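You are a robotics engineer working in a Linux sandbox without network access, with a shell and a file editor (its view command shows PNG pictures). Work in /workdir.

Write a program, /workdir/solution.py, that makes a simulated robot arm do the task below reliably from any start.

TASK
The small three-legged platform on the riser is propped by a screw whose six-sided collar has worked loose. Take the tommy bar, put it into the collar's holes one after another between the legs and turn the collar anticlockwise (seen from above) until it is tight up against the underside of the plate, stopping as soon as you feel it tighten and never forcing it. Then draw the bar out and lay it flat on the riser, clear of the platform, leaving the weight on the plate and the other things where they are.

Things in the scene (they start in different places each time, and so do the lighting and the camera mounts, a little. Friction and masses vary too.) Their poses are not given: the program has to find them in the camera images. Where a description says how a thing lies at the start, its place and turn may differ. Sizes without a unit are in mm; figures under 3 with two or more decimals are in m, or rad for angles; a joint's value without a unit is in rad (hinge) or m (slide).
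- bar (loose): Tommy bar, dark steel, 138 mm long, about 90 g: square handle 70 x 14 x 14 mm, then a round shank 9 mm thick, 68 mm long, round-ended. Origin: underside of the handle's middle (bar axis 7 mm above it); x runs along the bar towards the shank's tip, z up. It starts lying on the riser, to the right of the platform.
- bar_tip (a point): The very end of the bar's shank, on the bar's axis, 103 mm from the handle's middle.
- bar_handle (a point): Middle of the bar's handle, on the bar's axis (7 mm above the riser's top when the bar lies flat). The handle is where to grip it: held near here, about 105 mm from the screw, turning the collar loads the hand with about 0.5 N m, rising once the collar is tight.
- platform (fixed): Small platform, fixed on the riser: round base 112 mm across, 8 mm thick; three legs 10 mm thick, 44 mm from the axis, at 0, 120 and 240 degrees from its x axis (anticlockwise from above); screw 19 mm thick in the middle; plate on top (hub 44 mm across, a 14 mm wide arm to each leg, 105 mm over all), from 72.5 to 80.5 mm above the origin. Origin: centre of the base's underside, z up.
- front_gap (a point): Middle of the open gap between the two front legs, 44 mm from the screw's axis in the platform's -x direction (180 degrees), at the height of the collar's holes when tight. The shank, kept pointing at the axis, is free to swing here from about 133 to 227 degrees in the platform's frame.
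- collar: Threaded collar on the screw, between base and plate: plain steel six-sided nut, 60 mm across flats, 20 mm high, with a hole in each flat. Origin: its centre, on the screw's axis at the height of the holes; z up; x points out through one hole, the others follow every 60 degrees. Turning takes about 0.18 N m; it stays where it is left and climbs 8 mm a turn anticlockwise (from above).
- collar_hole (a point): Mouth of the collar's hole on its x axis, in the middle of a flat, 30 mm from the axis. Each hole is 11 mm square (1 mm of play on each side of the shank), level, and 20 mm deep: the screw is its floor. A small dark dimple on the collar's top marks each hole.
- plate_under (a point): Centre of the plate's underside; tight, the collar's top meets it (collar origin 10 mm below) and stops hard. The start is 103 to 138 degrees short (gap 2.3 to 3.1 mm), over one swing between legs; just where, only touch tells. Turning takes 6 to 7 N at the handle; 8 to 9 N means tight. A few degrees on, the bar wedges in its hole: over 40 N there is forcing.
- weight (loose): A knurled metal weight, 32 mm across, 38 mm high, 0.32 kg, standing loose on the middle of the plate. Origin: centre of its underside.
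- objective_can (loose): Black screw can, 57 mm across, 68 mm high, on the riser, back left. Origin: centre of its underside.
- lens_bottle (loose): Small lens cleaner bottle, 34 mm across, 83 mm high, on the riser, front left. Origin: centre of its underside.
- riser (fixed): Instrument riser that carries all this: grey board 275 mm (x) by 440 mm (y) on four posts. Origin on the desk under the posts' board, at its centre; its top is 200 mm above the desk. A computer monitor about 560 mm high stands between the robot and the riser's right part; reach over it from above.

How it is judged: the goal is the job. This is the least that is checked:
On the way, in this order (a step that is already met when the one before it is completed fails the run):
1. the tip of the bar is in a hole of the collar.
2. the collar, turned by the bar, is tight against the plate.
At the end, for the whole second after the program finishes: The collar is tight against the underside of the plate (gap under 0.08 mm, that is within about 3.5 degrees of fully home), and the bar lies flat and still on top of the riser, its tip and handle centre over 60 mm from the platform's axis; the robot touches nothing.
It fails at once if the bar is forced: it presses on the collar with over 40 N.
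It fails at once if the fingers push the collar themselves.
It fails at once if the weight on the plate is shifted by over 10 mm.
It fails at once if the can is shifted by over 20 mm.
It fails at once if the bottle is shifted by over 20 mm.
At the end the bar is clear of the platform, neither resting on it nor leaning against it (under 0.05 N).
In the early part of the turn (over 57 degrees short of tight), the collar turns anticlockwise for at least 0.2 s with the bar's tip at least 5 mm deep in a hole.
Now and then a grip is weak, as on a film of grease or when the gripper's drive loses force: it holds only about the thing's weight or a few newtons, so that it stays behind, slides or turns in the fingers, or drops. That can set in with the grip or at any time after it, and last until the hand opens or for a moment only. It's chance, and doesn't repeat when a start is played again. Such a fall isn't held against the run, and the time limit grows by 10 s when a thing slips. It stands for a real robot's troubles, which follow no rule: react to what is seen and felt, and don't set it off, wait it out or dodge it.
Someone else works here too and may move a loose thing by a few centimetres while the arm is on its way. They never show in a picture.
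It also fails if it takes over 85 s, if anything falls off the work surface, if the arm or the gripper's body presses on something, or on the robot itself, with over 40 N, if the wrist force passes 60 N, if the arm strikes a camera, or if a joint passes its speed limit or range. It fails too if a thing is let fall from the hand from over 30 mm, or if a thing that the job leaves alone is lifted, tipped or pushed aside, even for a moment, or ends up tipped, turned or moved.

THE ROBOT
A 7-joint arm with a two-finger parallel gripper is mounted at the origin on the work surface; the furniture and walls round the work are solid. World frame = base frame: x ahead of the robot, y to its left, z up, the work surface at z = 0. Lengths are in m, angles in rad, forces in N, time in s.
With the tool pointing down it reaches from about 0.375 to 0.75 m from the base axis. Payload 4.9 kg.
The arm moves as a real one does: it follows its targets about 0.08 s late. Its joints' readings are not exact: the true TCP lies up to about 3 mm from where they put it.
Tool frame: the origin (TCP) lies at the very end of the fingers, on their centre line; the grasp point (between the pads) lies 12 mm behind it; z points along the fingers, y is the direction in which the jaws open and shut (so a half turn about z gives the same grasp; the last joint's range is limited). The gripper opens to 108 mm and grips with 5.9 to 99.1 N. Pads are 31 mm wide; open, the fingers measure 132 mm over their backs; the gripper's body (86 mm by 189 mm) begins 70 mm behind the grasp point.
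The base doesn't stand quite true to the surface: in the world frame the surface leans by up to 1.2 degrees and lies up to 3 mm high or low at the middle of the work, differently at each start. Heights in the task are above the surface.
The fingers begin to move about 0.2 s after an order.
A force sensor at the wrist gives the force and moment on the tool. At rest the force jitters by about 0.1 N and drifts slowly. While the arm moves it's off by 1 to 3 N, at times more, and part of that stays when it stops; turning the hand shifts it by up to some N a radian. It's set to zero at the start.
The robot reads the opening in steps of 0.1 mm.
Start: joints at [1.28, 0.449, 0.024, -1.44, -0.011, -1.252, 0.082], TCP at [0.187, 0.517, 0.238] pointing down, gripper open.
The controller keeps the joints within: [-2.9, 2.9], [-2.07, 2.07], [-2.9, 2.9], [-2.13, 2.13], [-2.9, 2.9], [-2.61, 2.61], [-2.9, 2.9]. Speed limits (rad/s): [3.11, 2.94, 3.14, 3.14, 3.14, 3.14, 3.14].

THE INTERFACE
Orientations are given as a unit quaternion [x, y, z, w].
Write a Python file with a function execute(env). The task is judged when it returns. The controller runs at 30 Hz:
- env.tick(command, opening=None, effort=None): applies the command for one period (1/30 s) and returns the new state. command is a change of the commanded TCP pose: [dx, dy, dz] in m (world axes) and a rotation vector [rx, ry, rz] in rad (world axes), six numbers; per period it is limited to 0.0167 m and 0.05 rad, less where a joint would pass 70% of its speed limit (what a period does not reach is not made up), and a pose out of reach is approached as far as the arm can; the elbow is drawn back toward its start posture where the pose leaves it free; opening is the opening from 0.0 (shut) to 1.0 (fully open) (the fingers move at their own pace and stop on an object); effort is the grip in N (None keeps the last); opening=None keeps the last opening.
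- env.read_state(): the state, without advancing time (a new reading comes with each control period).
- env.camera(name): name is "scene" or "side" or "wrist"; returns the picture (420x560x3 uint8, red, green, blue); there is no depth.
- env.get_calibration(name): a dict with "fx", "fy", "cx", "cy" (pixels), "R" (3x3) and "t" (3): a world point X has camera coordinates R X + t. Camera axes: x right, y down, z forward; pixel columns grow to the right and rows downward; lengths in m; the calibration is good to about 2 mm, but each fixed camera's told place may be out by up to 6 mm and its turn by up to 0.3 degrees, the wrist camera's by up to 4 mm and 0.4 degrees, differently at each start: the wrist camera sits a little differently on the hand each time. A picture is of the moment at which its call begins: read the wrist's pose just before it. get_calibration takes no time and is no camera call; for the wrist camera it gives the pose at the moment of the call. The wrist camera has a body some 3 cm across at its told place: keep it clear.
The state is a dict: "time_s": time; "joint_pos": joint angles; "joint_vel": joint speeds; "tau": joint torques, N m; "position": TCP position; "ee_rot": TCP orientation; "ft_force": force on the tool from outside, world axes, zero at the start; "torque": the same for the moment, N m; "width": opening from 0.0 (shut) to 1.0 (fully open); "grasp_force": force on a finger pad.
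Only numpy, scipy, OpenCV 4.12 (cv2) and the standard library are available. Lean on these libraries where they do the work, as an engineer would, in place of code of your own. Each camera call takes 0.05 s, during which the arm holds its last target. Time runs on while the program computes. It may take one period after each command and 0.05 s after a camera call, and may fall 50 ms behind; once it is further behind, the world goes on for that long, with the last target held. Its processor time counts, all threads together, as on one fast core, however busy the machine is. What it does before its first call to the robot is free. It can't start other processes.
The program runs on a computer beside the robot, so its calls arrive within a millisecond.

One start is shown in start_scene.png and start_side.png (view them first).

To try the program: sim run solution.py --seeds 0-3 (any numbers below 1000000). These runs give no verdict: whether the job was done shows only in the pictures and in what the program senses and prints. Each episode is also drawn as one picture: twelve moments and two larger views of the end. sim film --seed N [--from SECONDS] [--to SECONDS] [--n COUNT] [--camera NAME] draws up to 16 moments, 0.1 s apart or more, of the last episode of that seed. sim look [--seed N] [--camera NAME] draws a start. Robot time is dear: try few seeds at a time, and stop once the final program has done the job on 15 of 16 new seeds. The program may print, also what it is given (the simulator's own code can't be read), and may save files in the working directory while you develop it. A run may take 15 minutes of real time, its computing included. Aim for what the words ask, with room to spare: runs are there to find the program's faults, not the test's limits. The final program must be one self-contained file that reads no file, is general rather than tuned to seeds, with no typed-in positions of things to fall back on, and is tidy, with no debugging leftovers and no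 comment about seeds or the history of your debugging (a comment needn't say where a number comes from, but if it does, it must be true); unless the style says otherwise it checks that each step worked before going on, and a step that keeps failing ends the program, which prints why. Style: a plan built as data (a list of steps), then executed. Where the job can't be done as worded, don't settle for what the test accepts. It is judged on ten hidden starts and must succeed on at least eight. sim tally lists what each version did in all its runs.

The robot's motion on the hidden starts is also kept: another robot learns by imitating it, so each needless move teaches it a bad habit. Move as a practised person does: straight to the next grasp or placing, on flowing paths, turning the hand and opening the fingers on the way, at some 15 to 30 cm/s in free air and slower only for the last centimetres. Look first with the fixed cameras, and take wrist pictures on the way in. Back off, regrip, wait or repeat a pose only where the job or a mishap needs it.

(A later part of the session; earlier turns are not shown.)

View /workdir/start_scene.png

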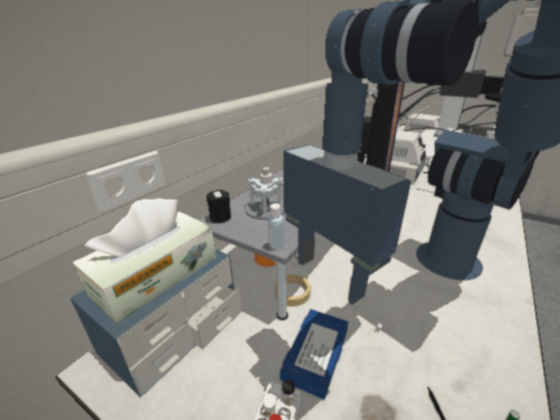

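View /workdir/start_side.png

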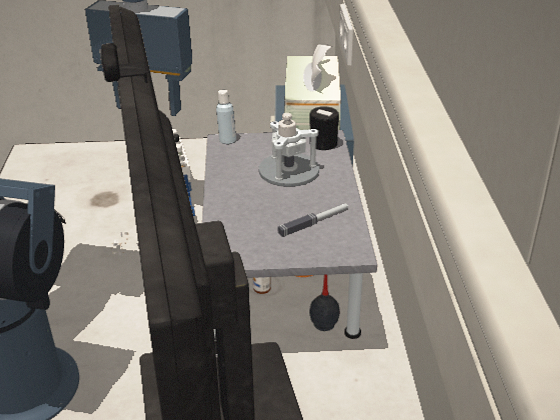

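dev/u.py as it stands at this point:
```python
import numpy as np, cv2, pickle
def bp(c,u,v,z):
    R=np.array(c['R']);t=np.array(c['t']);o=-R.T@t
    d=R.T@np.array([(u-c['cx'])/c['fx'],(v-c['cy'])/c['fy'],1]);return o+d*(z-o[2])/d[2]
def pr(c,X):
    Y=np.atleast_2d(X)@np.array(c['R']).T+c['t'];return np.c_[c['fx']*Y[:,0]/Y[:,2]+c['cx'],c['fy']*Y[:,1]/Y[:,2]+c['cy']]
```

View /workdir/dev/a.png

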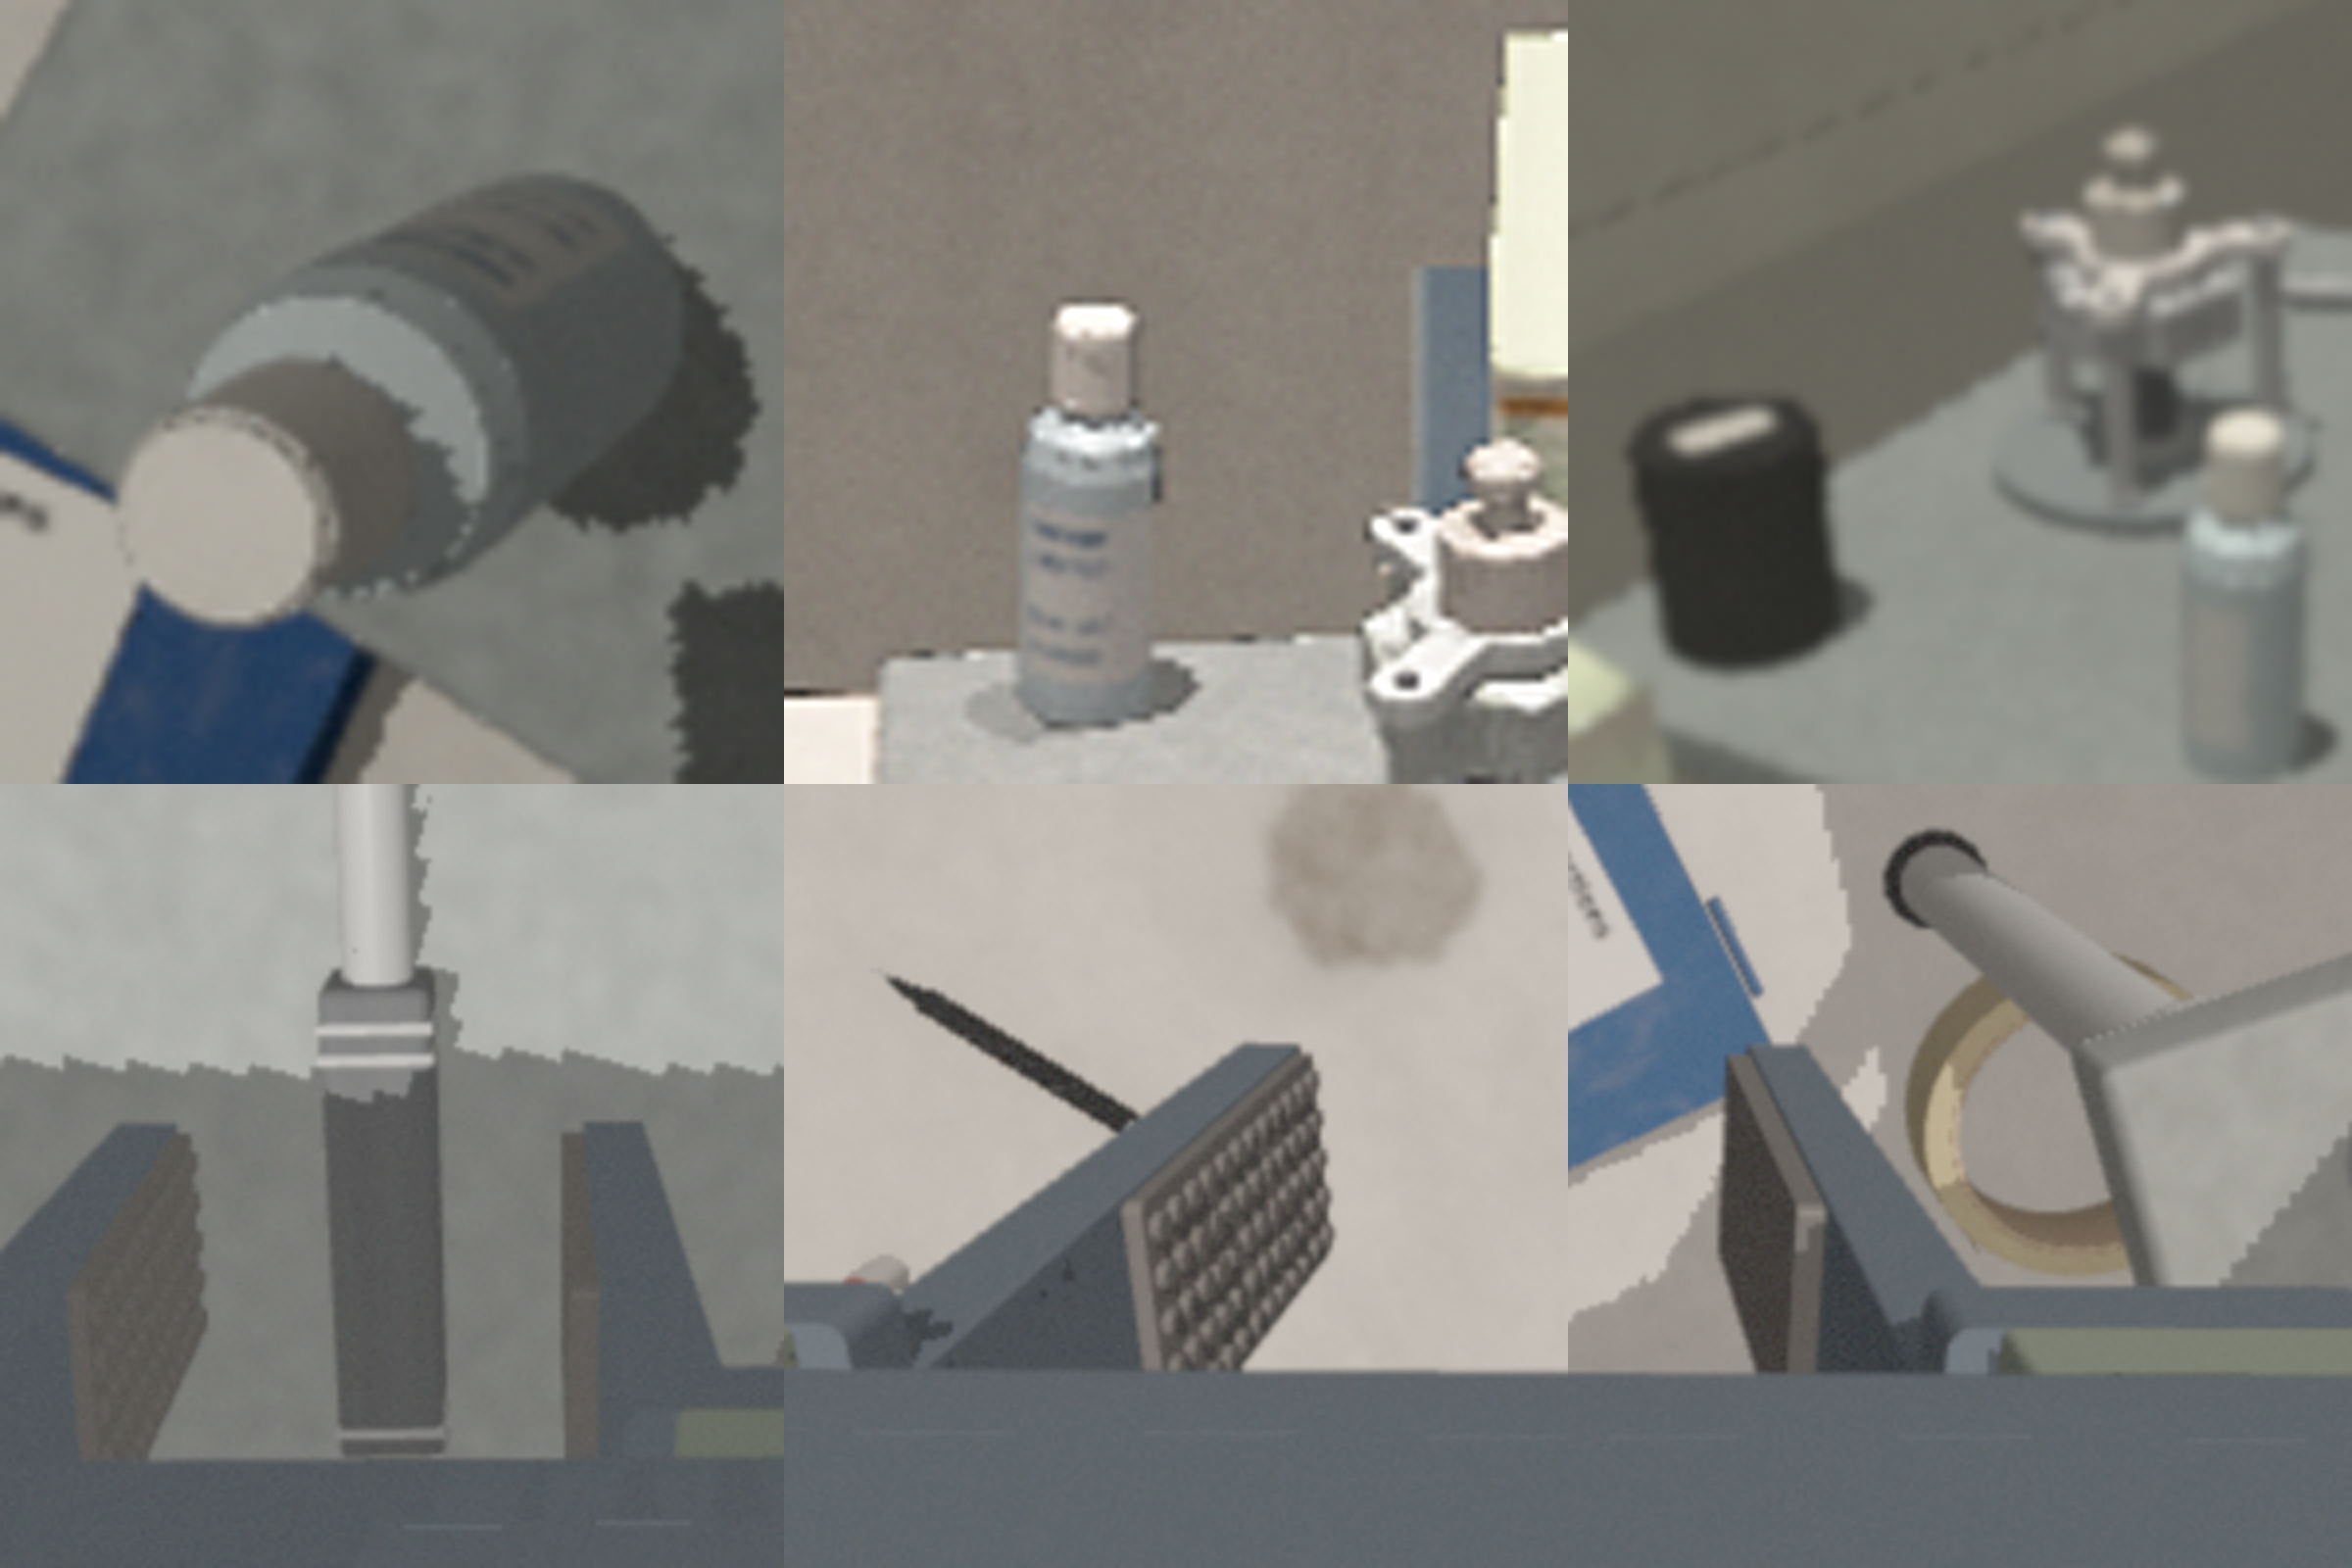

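```bash
cd /workdir; python3 -c "
import sys;sys.path.insert(0,'dev')
from u import *
log,pics=pickle.load(open('dev/e1.pkl','rb'))
sc=[p for p in pics if p[0]=='scene'][2];sd=pics[0];w=[p for p in pics if p[0]=='wrist']
def box(x0,x1,y0,y1,z0,z1,a=0):
    P=np.array([[x,y,z] for x in (x0,x1) for y in (y0,y1) for z in (z0,z1)]);return P
out=[]
for p in (sc,sd,w[3],w[8]):
    im=cv2.resize((255*(p[3][:,:,::-1]/255.)**.55).astype('u1'),None,fx=2,fy=2,interpolation=cv2.INTER_CUBIC)
    for (x,y),col in (((.22,.10),(0,0,255)),((.22,.18),(0,255,0)),((.26,.10),(255,0,0)),((.26,.0),(0,255,255))):
        Z=np.arange(0,.57 if p[0]!='wrist' else .36,.02);uv=pr(p[2],np.c_[Z*0+x,Z*0+y,Z])*2+.5
        for q in uv: cv2.circle(im,tuple(int(a) for a in q),2,col,-1)
    out.append(im)
cv2.imwrite('dev/a.png',np.vstack([np.hstack(out[:2]),np.hstack(out[2:])]))
"
```

View /workdir/dev/a.png

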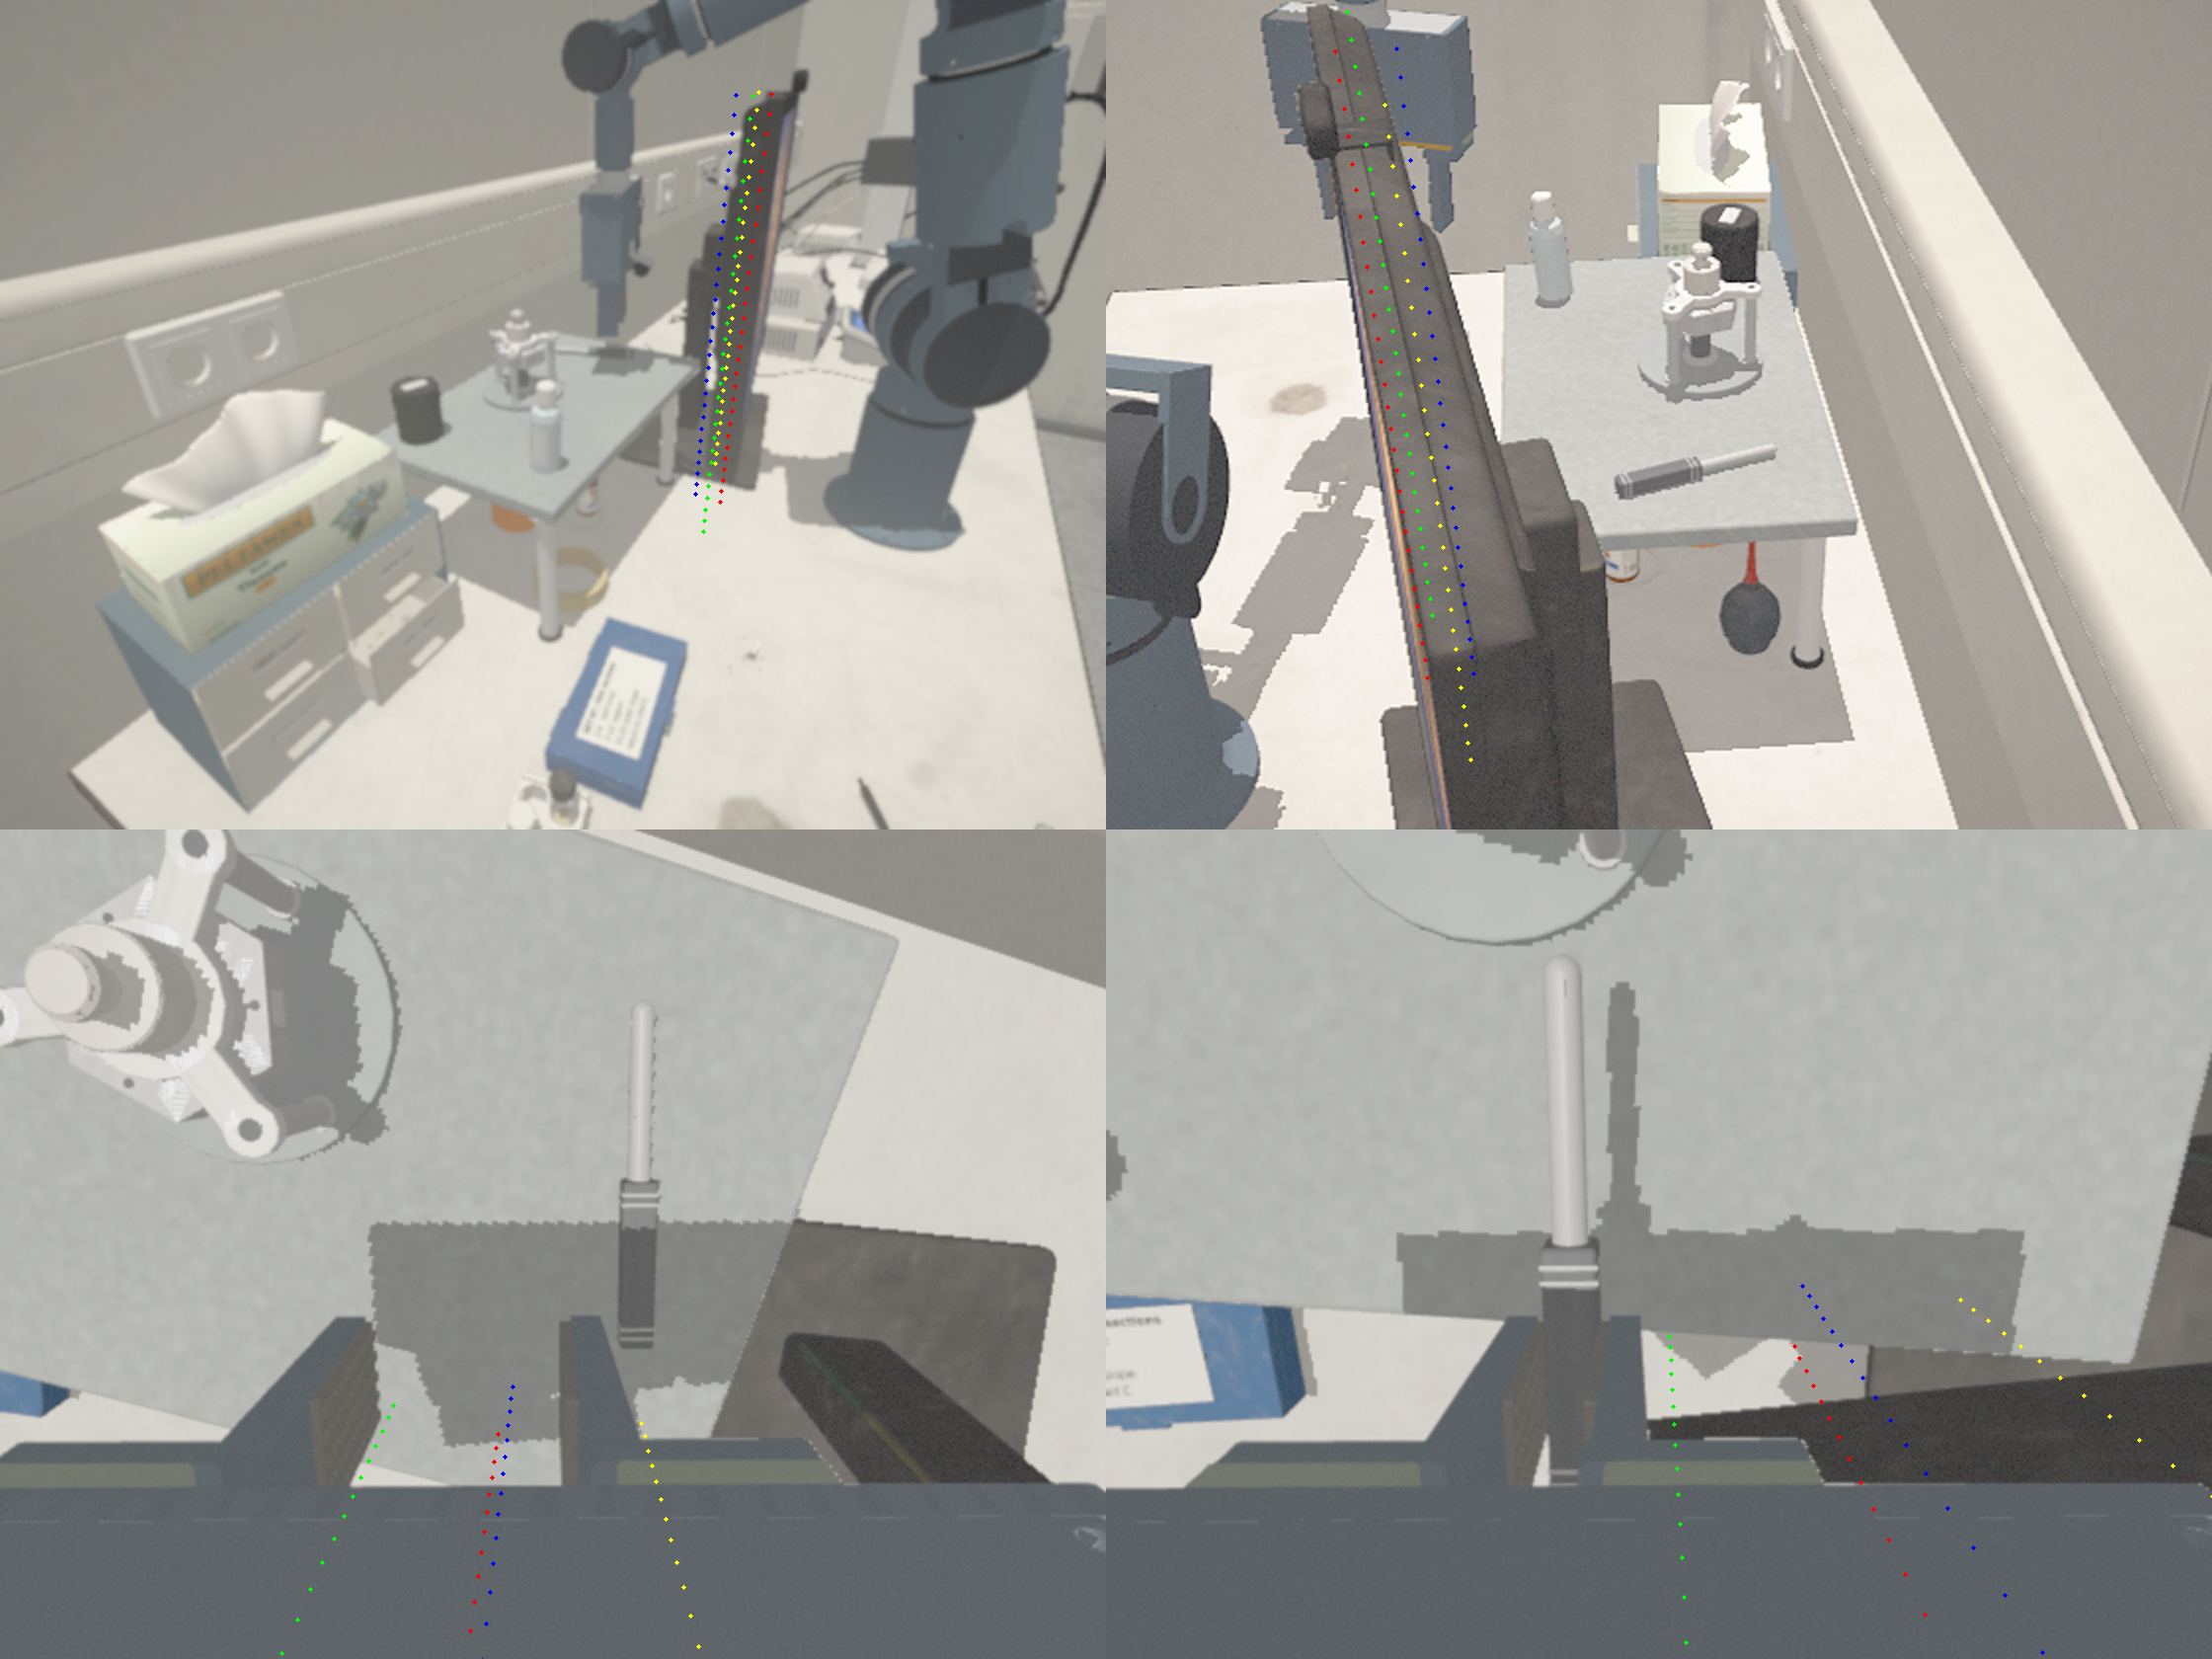

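```bash
cd /workdir; cat > dev/v.py <<'E'
import numpy as np, cv2
from scipy.spatial.transform import Rotation
MM=1e-3
RISER_TOP=.2
UP=np.array([0,0,1.])
def unit(v): return v/np.linalg.norm(v,axis=-1,keepdims=True)
def ring(radius,z,angles):
    a=np.asarray(angles,float)
    return np.stack(np.broadcast_arrays(radius*np.cos(a),radius*np.sin(a),z),-1)
def grid(centre,reach,step):
    xs,ys=(c+np.arange(-r,r+step/2,step) for c,r in zip(centre,np.broadcast_to(reach,2)))
    return np.stack(np.meshgrid(xs,ys),-1).reshape(-1,2)
class Picture:
    def __init__(s,c,im):
        s.rgb=im;s.R=np.array(c['R']);s.t=np.array(c['t']);s.eye=-s.R.T@s.t
        s.f=np.array([c['fx'],c['fy']]);s.c=np.array([c['cx'],c['cy']])
        s.K=np.array([[c['fx'],0,c['cx']],[0,c['fy'],c['cy']],[0,0,1]])
        s.tone=np.log(cv2.GaussianBlur(im,(0,0),.7).astype('f4')+8)
    def project(s,X):
        Y=X@s.R.T+s.t;return Y[...,:2]/Y[...,2:]*s.f+s.c
    def sample(s,places,offsets,z):
        """tone at every place + offset: (places, offsets, 3)"""
        a=((np.c_[places,np.full(len(places),z)]@s.R.T+s.t)@s.K.T).astype('f4')
        b=(offsets@s.R.T@s.K.T).astype('f4')
        w=a[:,2:]+b[:,2]
        return cv2.remap(s.tone,(a[:,:1]+b[:,0])/w,(a[:,1:2]+b[:,1])/w,cv2.INTER_NEAREST,borderMode=cv2.BORDER_REPLICATE)
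def match(pic,places,z,pairs):
    """pairs: inner, outer, sign"""
    inner,outer,sign=pairs
    d=pic.sample(places,inner,z)-pic.sample(places,outer,z)
    mean=(d[...,0]+d[...,1]+d[...,2])/3
    size=(abs(d[...,0])+abs(d[...,1])+abs(d[...,2]))/3+abs(d[...,0]-d[...,2])
    v=np.where(sign==0,size,mean*sign.astype('f4'))
    return (v/(abs(v)+.2)).mean(1)
def pairs(*parts):
    a,b,s=zip(*[(np.atleast_2d(np.broadcast_arrays(i,o)[0]),np.atleast_2d(np.broadcast_arrays(i,o)[1]),k) for i,o,k in parts])
    return np.vstack(a),np.vstack(b),np.concatenate([np.full(len(i),k) for i,k in zip(a,s)])
def line(a,b,n): return np.linspace(a,b,n)*MM
def flanks(axis,ray,inner,outer,sign):
    n=unit(np.cross(axis[-1]-axis[0],ray))*MM
    return [(axis+k*inner*n,axis+k*outer*n,sign) for k in (1,-1)]
def riser_pairs(ray,yaw):
    c=np.array([[1,1,0],[-1,1,0],[-1,-1,0],[1,-1,0]])*[137.5,220,0]
    parts=[]
    for a,b in zip(c,np.roll(c,-1,0)):
        e=line(a,b,14)[1:-1];n=unit(a+b)*9*MM
        parts.append((e-n,e+n,0))
    return pairs(*parts)
def platform_pairs(ray,yaw):
    legs=yaw+np.radians([0,120,240]);back=np.arctan2(-ray[1],-ray[0])
    rim=back+np.radians(np.linspace(-100,100,9))
    parts=flanks(line([0,0,20],[0,0,38],4),ray,4,15,-1)+flanks(line([0,0,88],[0,0,100],2),ray,12,21,0)
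    parts.append((ring(.050,.008,rim),ring(.057,.003,rim),0))
    screw=line([0,0,22],[0,0,36],3)
    for a in legs:
        if np.cos(a-back)>-.6:
            parts.append((ring(np.array([.024,.030,.036]),.0805,[a]*3),screw,1))
            parts+=flanks(np.linspace(ring(.044,.02,a),ring(.044,.06,a),3),ray,0,9,0)
    return pairs(*parts)
def bottle_pairs(ray,yaw):
    side=unit(np.cross(UP,ray));over=np.cross(ray,side);a=np.radians([0,45,90,135,180])[:,None]
    rim=np.cos(a)*side+np.sin(a)*over*np.sign(over[2])*(.5+.5*abs(ray[2]))
    parts=flanks(line([0,0,8],[0,0,54],5),ray,13,21,0)+flanks(line([0,0,68],[0,0,78],2),ray,6,15,0)
    top=UP*.083
    parts+=[(top+rim*.004,top+rim*.015,1)]*2
    return pairs(*parts)
def bar_pairs(ray,yaw):
    R=Rotation.from_euler('z',yaw).as_matrix()
    at=lambda a,b,n:line([a,0,7],[b,0,7],n)@R.T
    n=unit(np.cross(R[:,0],ray));half=7*(abs(n@R[:,1])+abs(n[2]))
    parts=flanks(at(-22,20,6),ray,2,half+4,-1)
    parts+=flanks(at(48,96,4),ray,0,8,0)
    parts+=[(at(45,95,4),at(-18,18,4),1),(at(-20,-18,2),at(-46,-50,2),-1)]
    return pairs(*parts)
def search(pic,model,centre,reach,step,yaws=(0.,),z=RISER_TOP):
    ray=unit(np.r_[centre,z]-pic.eye);places=grid(centre,reach,step)
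    score=np.array([match(pic,places,z,model(ray,a)) for a in yaws])
    i,j=np.unravel_index(score.argmax(),score.shape)
    return places[j],yaws[i],score[i,j]
E
cat > dev/t1.py <<'E'
import sys,time,pickle;sys.path.insert(0,'dev')
from v import *
cv2.setNumThreads(1)
np.set_printoptions(precision=3,suppress=True,linewidth=200)
T=[];res=[]
for k in range(24):
    d=pickle.load(open(f'dev/s{k}.pkl','rb'));t0=time.process_time();pic=Picture(*d['side'])
    ri,_,sr=search(pic,riser_pairs,(.5,0),(.2,.45),.008);t1=time.process_time()
    p,a,sp=search(pic,platform_pairs,ri,(.1,.18),.005,np.radians([-40,-20,0,20,40]))
    p,a,sp=search(pic,platform_pairs,p,.008,.002,a+np.radians(np.arange(-20,21,4)));t2=time.process_time()
    b,_,sb=search(pic,bottle_pairs,ri,(.135,.22),.004)
    b,_,sb=search(pic,bottle_pairs,b,.008,.002);t3=time.process_time()
    h,ya,sh=search(pic,bar_pairs,ri,(.13,.21),.007,np.radians(np.arange(-90,91,15)))
    h,ya,sh=search(pic,bar_pairs,h,.01,.002,ya+np.radians(np.arange(-12,13,3)));t4=time.process_time()
    R=np.array([[np.cos(ya),np.sin(ya)],[-np.sin(ya),np.cos(ya)]]);rel=R@(p-h)*1e3
    cl=np.linalg.norm(np.maximum(abs(rel)-[43,94.5],0))-16
    db=b-p
    print(k,ri,'%.2f'%sr,p,round(np.degrees(a)),'%.2f'%sp,b,'%.2f'%sb,h,round(np.degrees(ya)),'%.2f'%sh,np.diff([t0,t1,t2,t3,t4]),'rel',rel.round(),round(cl),'bottle',round(np.linalg.norm(db)*1e3),round(np.degrees(np.arctan2(db[1],db[0])-a)))
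    im=cv2.resize(pic.rgb[:,:,::-1],None,fx=2,fy=2,interpolation=cv2.INTER_CUBIC)
    X=np.vstack([ring(.044,.2805,a+np.radians([0,120,240]))+np.r_[p,0],np.r_[b,.283],np.r_[h,.207],np.r_[h+.103*R[0],.207],np.c_[ri+np.array([[1,1],[-1,1],[-1,-1],[1,-1]])*[.1375,.22],[.2]*4]])
    for q in pic.project(X)*2+.5: cv2.circle(im,tuple(int(x) for x in q),3,(0,0,255),-1)
    T.append(im[130:600,380:780])
cv2.imwrite('dev/a.png',np.vstack([np.hstack(T[i:i+6]) for i in range(0,24,6)]))
E
OMP_NUM_THREADS=1 python3 dev/t1.py
```

View /workdir/dev/a.png

```text
0 [0.436 0.246] 0.64 [0.474 0.244] -12 0.71 [0.521 0.394] 0.74 [0.425 0.083] 15 0.80 [0.012 0.015 0.004 0.018] rel [ 89. 143.] 51 bottle 157 85
1 [0.452 0.246] 0.60 [0.55  0.398] 44 0.62 [0.509 0.306] 0.73 [0.476 0.054] 27 0.74 [0.008 0.016 0.004 0.017] rel [222. 273.] 237 bottle 101 -158
2 [0.444 0.254] 0.65 [0.441 0.216] -8 0.69 [0.531 0.398] 0.70 [0.452 0.091] 24 0.79 [0.007 0.015 0.004 0.017] rel [ 41. 119.] 8 bottle 203 72
3 [0.444 0.238] 0.65 [0.497 0.286] 8 0.73 [0.509 0.362] 0.71 [0.439 0.102] 21 0.82 [0.007 0.016 0.004 0.017] rel [120. 151.] 80 bottle 77 73
4 [0.436 0.254] 0.66 [0.489 0.232] -8 0.69 [0.501 0.304] 0.67 [0.479 0.072] 45 0.77 [0.008 0.016 0.004 0.017] rel [120. 106.] 62 bottle 73 89
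5 [0.428 0.246] 0.61 [0.501 0.249] -12 0.74 [0.511 0.334] 0.78 [0.448 0.096] 39 0.83 [0.008 0.015 0.004 0.017] rel [137.  86.] 78 bottle 86 95
6 [0.452 0.254] 0.65 [0.495 0.305] 8 0.71 [0.543 0.402] 0.74 [0.569 0.433] 78 0.83 [0.007 0.018 0.004 0.017] rel [-141.   46.] 82 bottle 108 56
7 [0.436 0.254] 0.65 [0.493 0.294] -4 0.65 [0.541 0.238] 0.62 [0.422 0.106] 33 0.82 [0.008 0.016 0.004 0.017] rel [162. 119.] 105 bottle 74 -45
8 [0.444 0.246] 0.59 [0.487 0.298] 8 0.68 [0.493 0.372] 0.62 [0.426 0.048] 15 0.78 [0.007 0.016 0.004 0.018] rel [124. 226.] 138 bottle 74 77
9 [0.436 0.254] 0.61 [0.454 0.307] 12 0.68 [0.457 0.394] 0.64 [0.431 0.071] 42 0.76 [0.007 0.016 0.005 0.018] rel [175. 160.] 131 bottle 87 76
10 [0.444 0.262] 0.52 [0.469 0.212] -12 0.53 [0.543 0.408] 0.56 [0.447 0.098] 30 0.67 [0.007 0.015 0.004 0.017] rel [76. 88.] 17 bottle 210 81
11 [0.436 0.254] 0.53 [0.438 0.264] 4 0.60 [0.487 0.384] 0.58 [0.404 0.107] 30 0.72 [0.007 0.015 0.004 0.017] rel [108. 119.] 53 bottle 130 64
12 [0.436 0.254] 0.64 [0.458 0.24 ] -8 0.72 [0.489 0.252] 0.74 [0.448 0.135] 24 0.83 [0.006 0.015 0.004 0.017] rel [52. 92.] -7 bottle 33 29
13 [0.444 0.254] 0.61 [0.452 0.318] -8 0.70 [0.529 0.39 ] 0.68 [0.464 0.093] 24 0.81 [0.008 0.016 0.005 0.017] rel [ 81. 210.] 106 bottle 105 51
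14 [0.428 0.238] 0.57 [0.443 0.3  ] 16 0.68 [0.517 0.382] 0.70 [0.42  0.103] 30 0.81 [0.007 0.015 0.004 0.017] rel [118. 159.] 83 bottle 110 32
15 [0.444 0.238] 0.62 [0.447 0.243] 8 0.70 [0.493 0.368] 0.75 [0.445 0.087] 33 0.80 [0.007 0.015 0.004 0.017] rel [ 87. 130.] 40 bottle 133 62
16 [0.444 0.246] 0.65 [0.509 0.211] 8 0.71 [0.517 0.288] 0.79 [0.469 0.075] 33 0.82 [0.007 0.015 0.005 0.017] rel [108.  92.] 49 bottle 77 76
17 [0.436 0.238] 0.62 [0.441 0.208] -16 0.70 [0.513 0.382] 0.70 [0.435 0.064] 33 0.79 [0.006 0.016 0.004 0.017] rel [ 83. 118.] 31 bottle 188 84
18 [0.436 0.262] 0.66 [0.538 0.411] 44 0.66 [0.501 0.358] 0.73 [0.421 0.098] 42 0.80 [0.008 0.016 0.004 0.018] rel [296. 154.] 244 bottle 65 -169
19 [0.436 0.238] 0.64 [0.451 0.326] 4 0.68 [0.525 0.392] 0.72 [0.47  0.121] 33 0.78 [0.006 0.015 0.004 0.017] rel [ 96. 182.] 86 bottle 99 38
20 [0.436 0.238] 0.58 [0.538 0.417] 44 0.65 [0.515 0.376] 0.69 [0.546 0.41 ] 78 0.76 [0.007 0.016 0.004 0.017] rel [5. 9.] -16 bottle 47 -163
21 [0.436 0.246] 0.62 [0.466 0.228] -8 0.72 [0.535 0.38 ] 0.73 [0.443 0.079] 6 0.80 [0.008 0.018 0.006 0.018] rel [ 38. 146.] 35 bottle 167 74
22 [0.436 0.254] 0.62 [0.444 0.274] 4 0.66 [0.449 0.358] 0.67 [0.47  0.079] 27 0.75 [0.007 0.015 0.004 0.017] rel [ 65. 186.] 78 bottle 84 83
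23 [0.436 0.254] 0.64 [0.461 0.237] -20 0.69 [0.503 0.364] 0.71 [0.475 0.108] 39 0.78 [0.007 0.017 0.004 0.017] rel [ 70. 109.] 15 bottle 134 92
```

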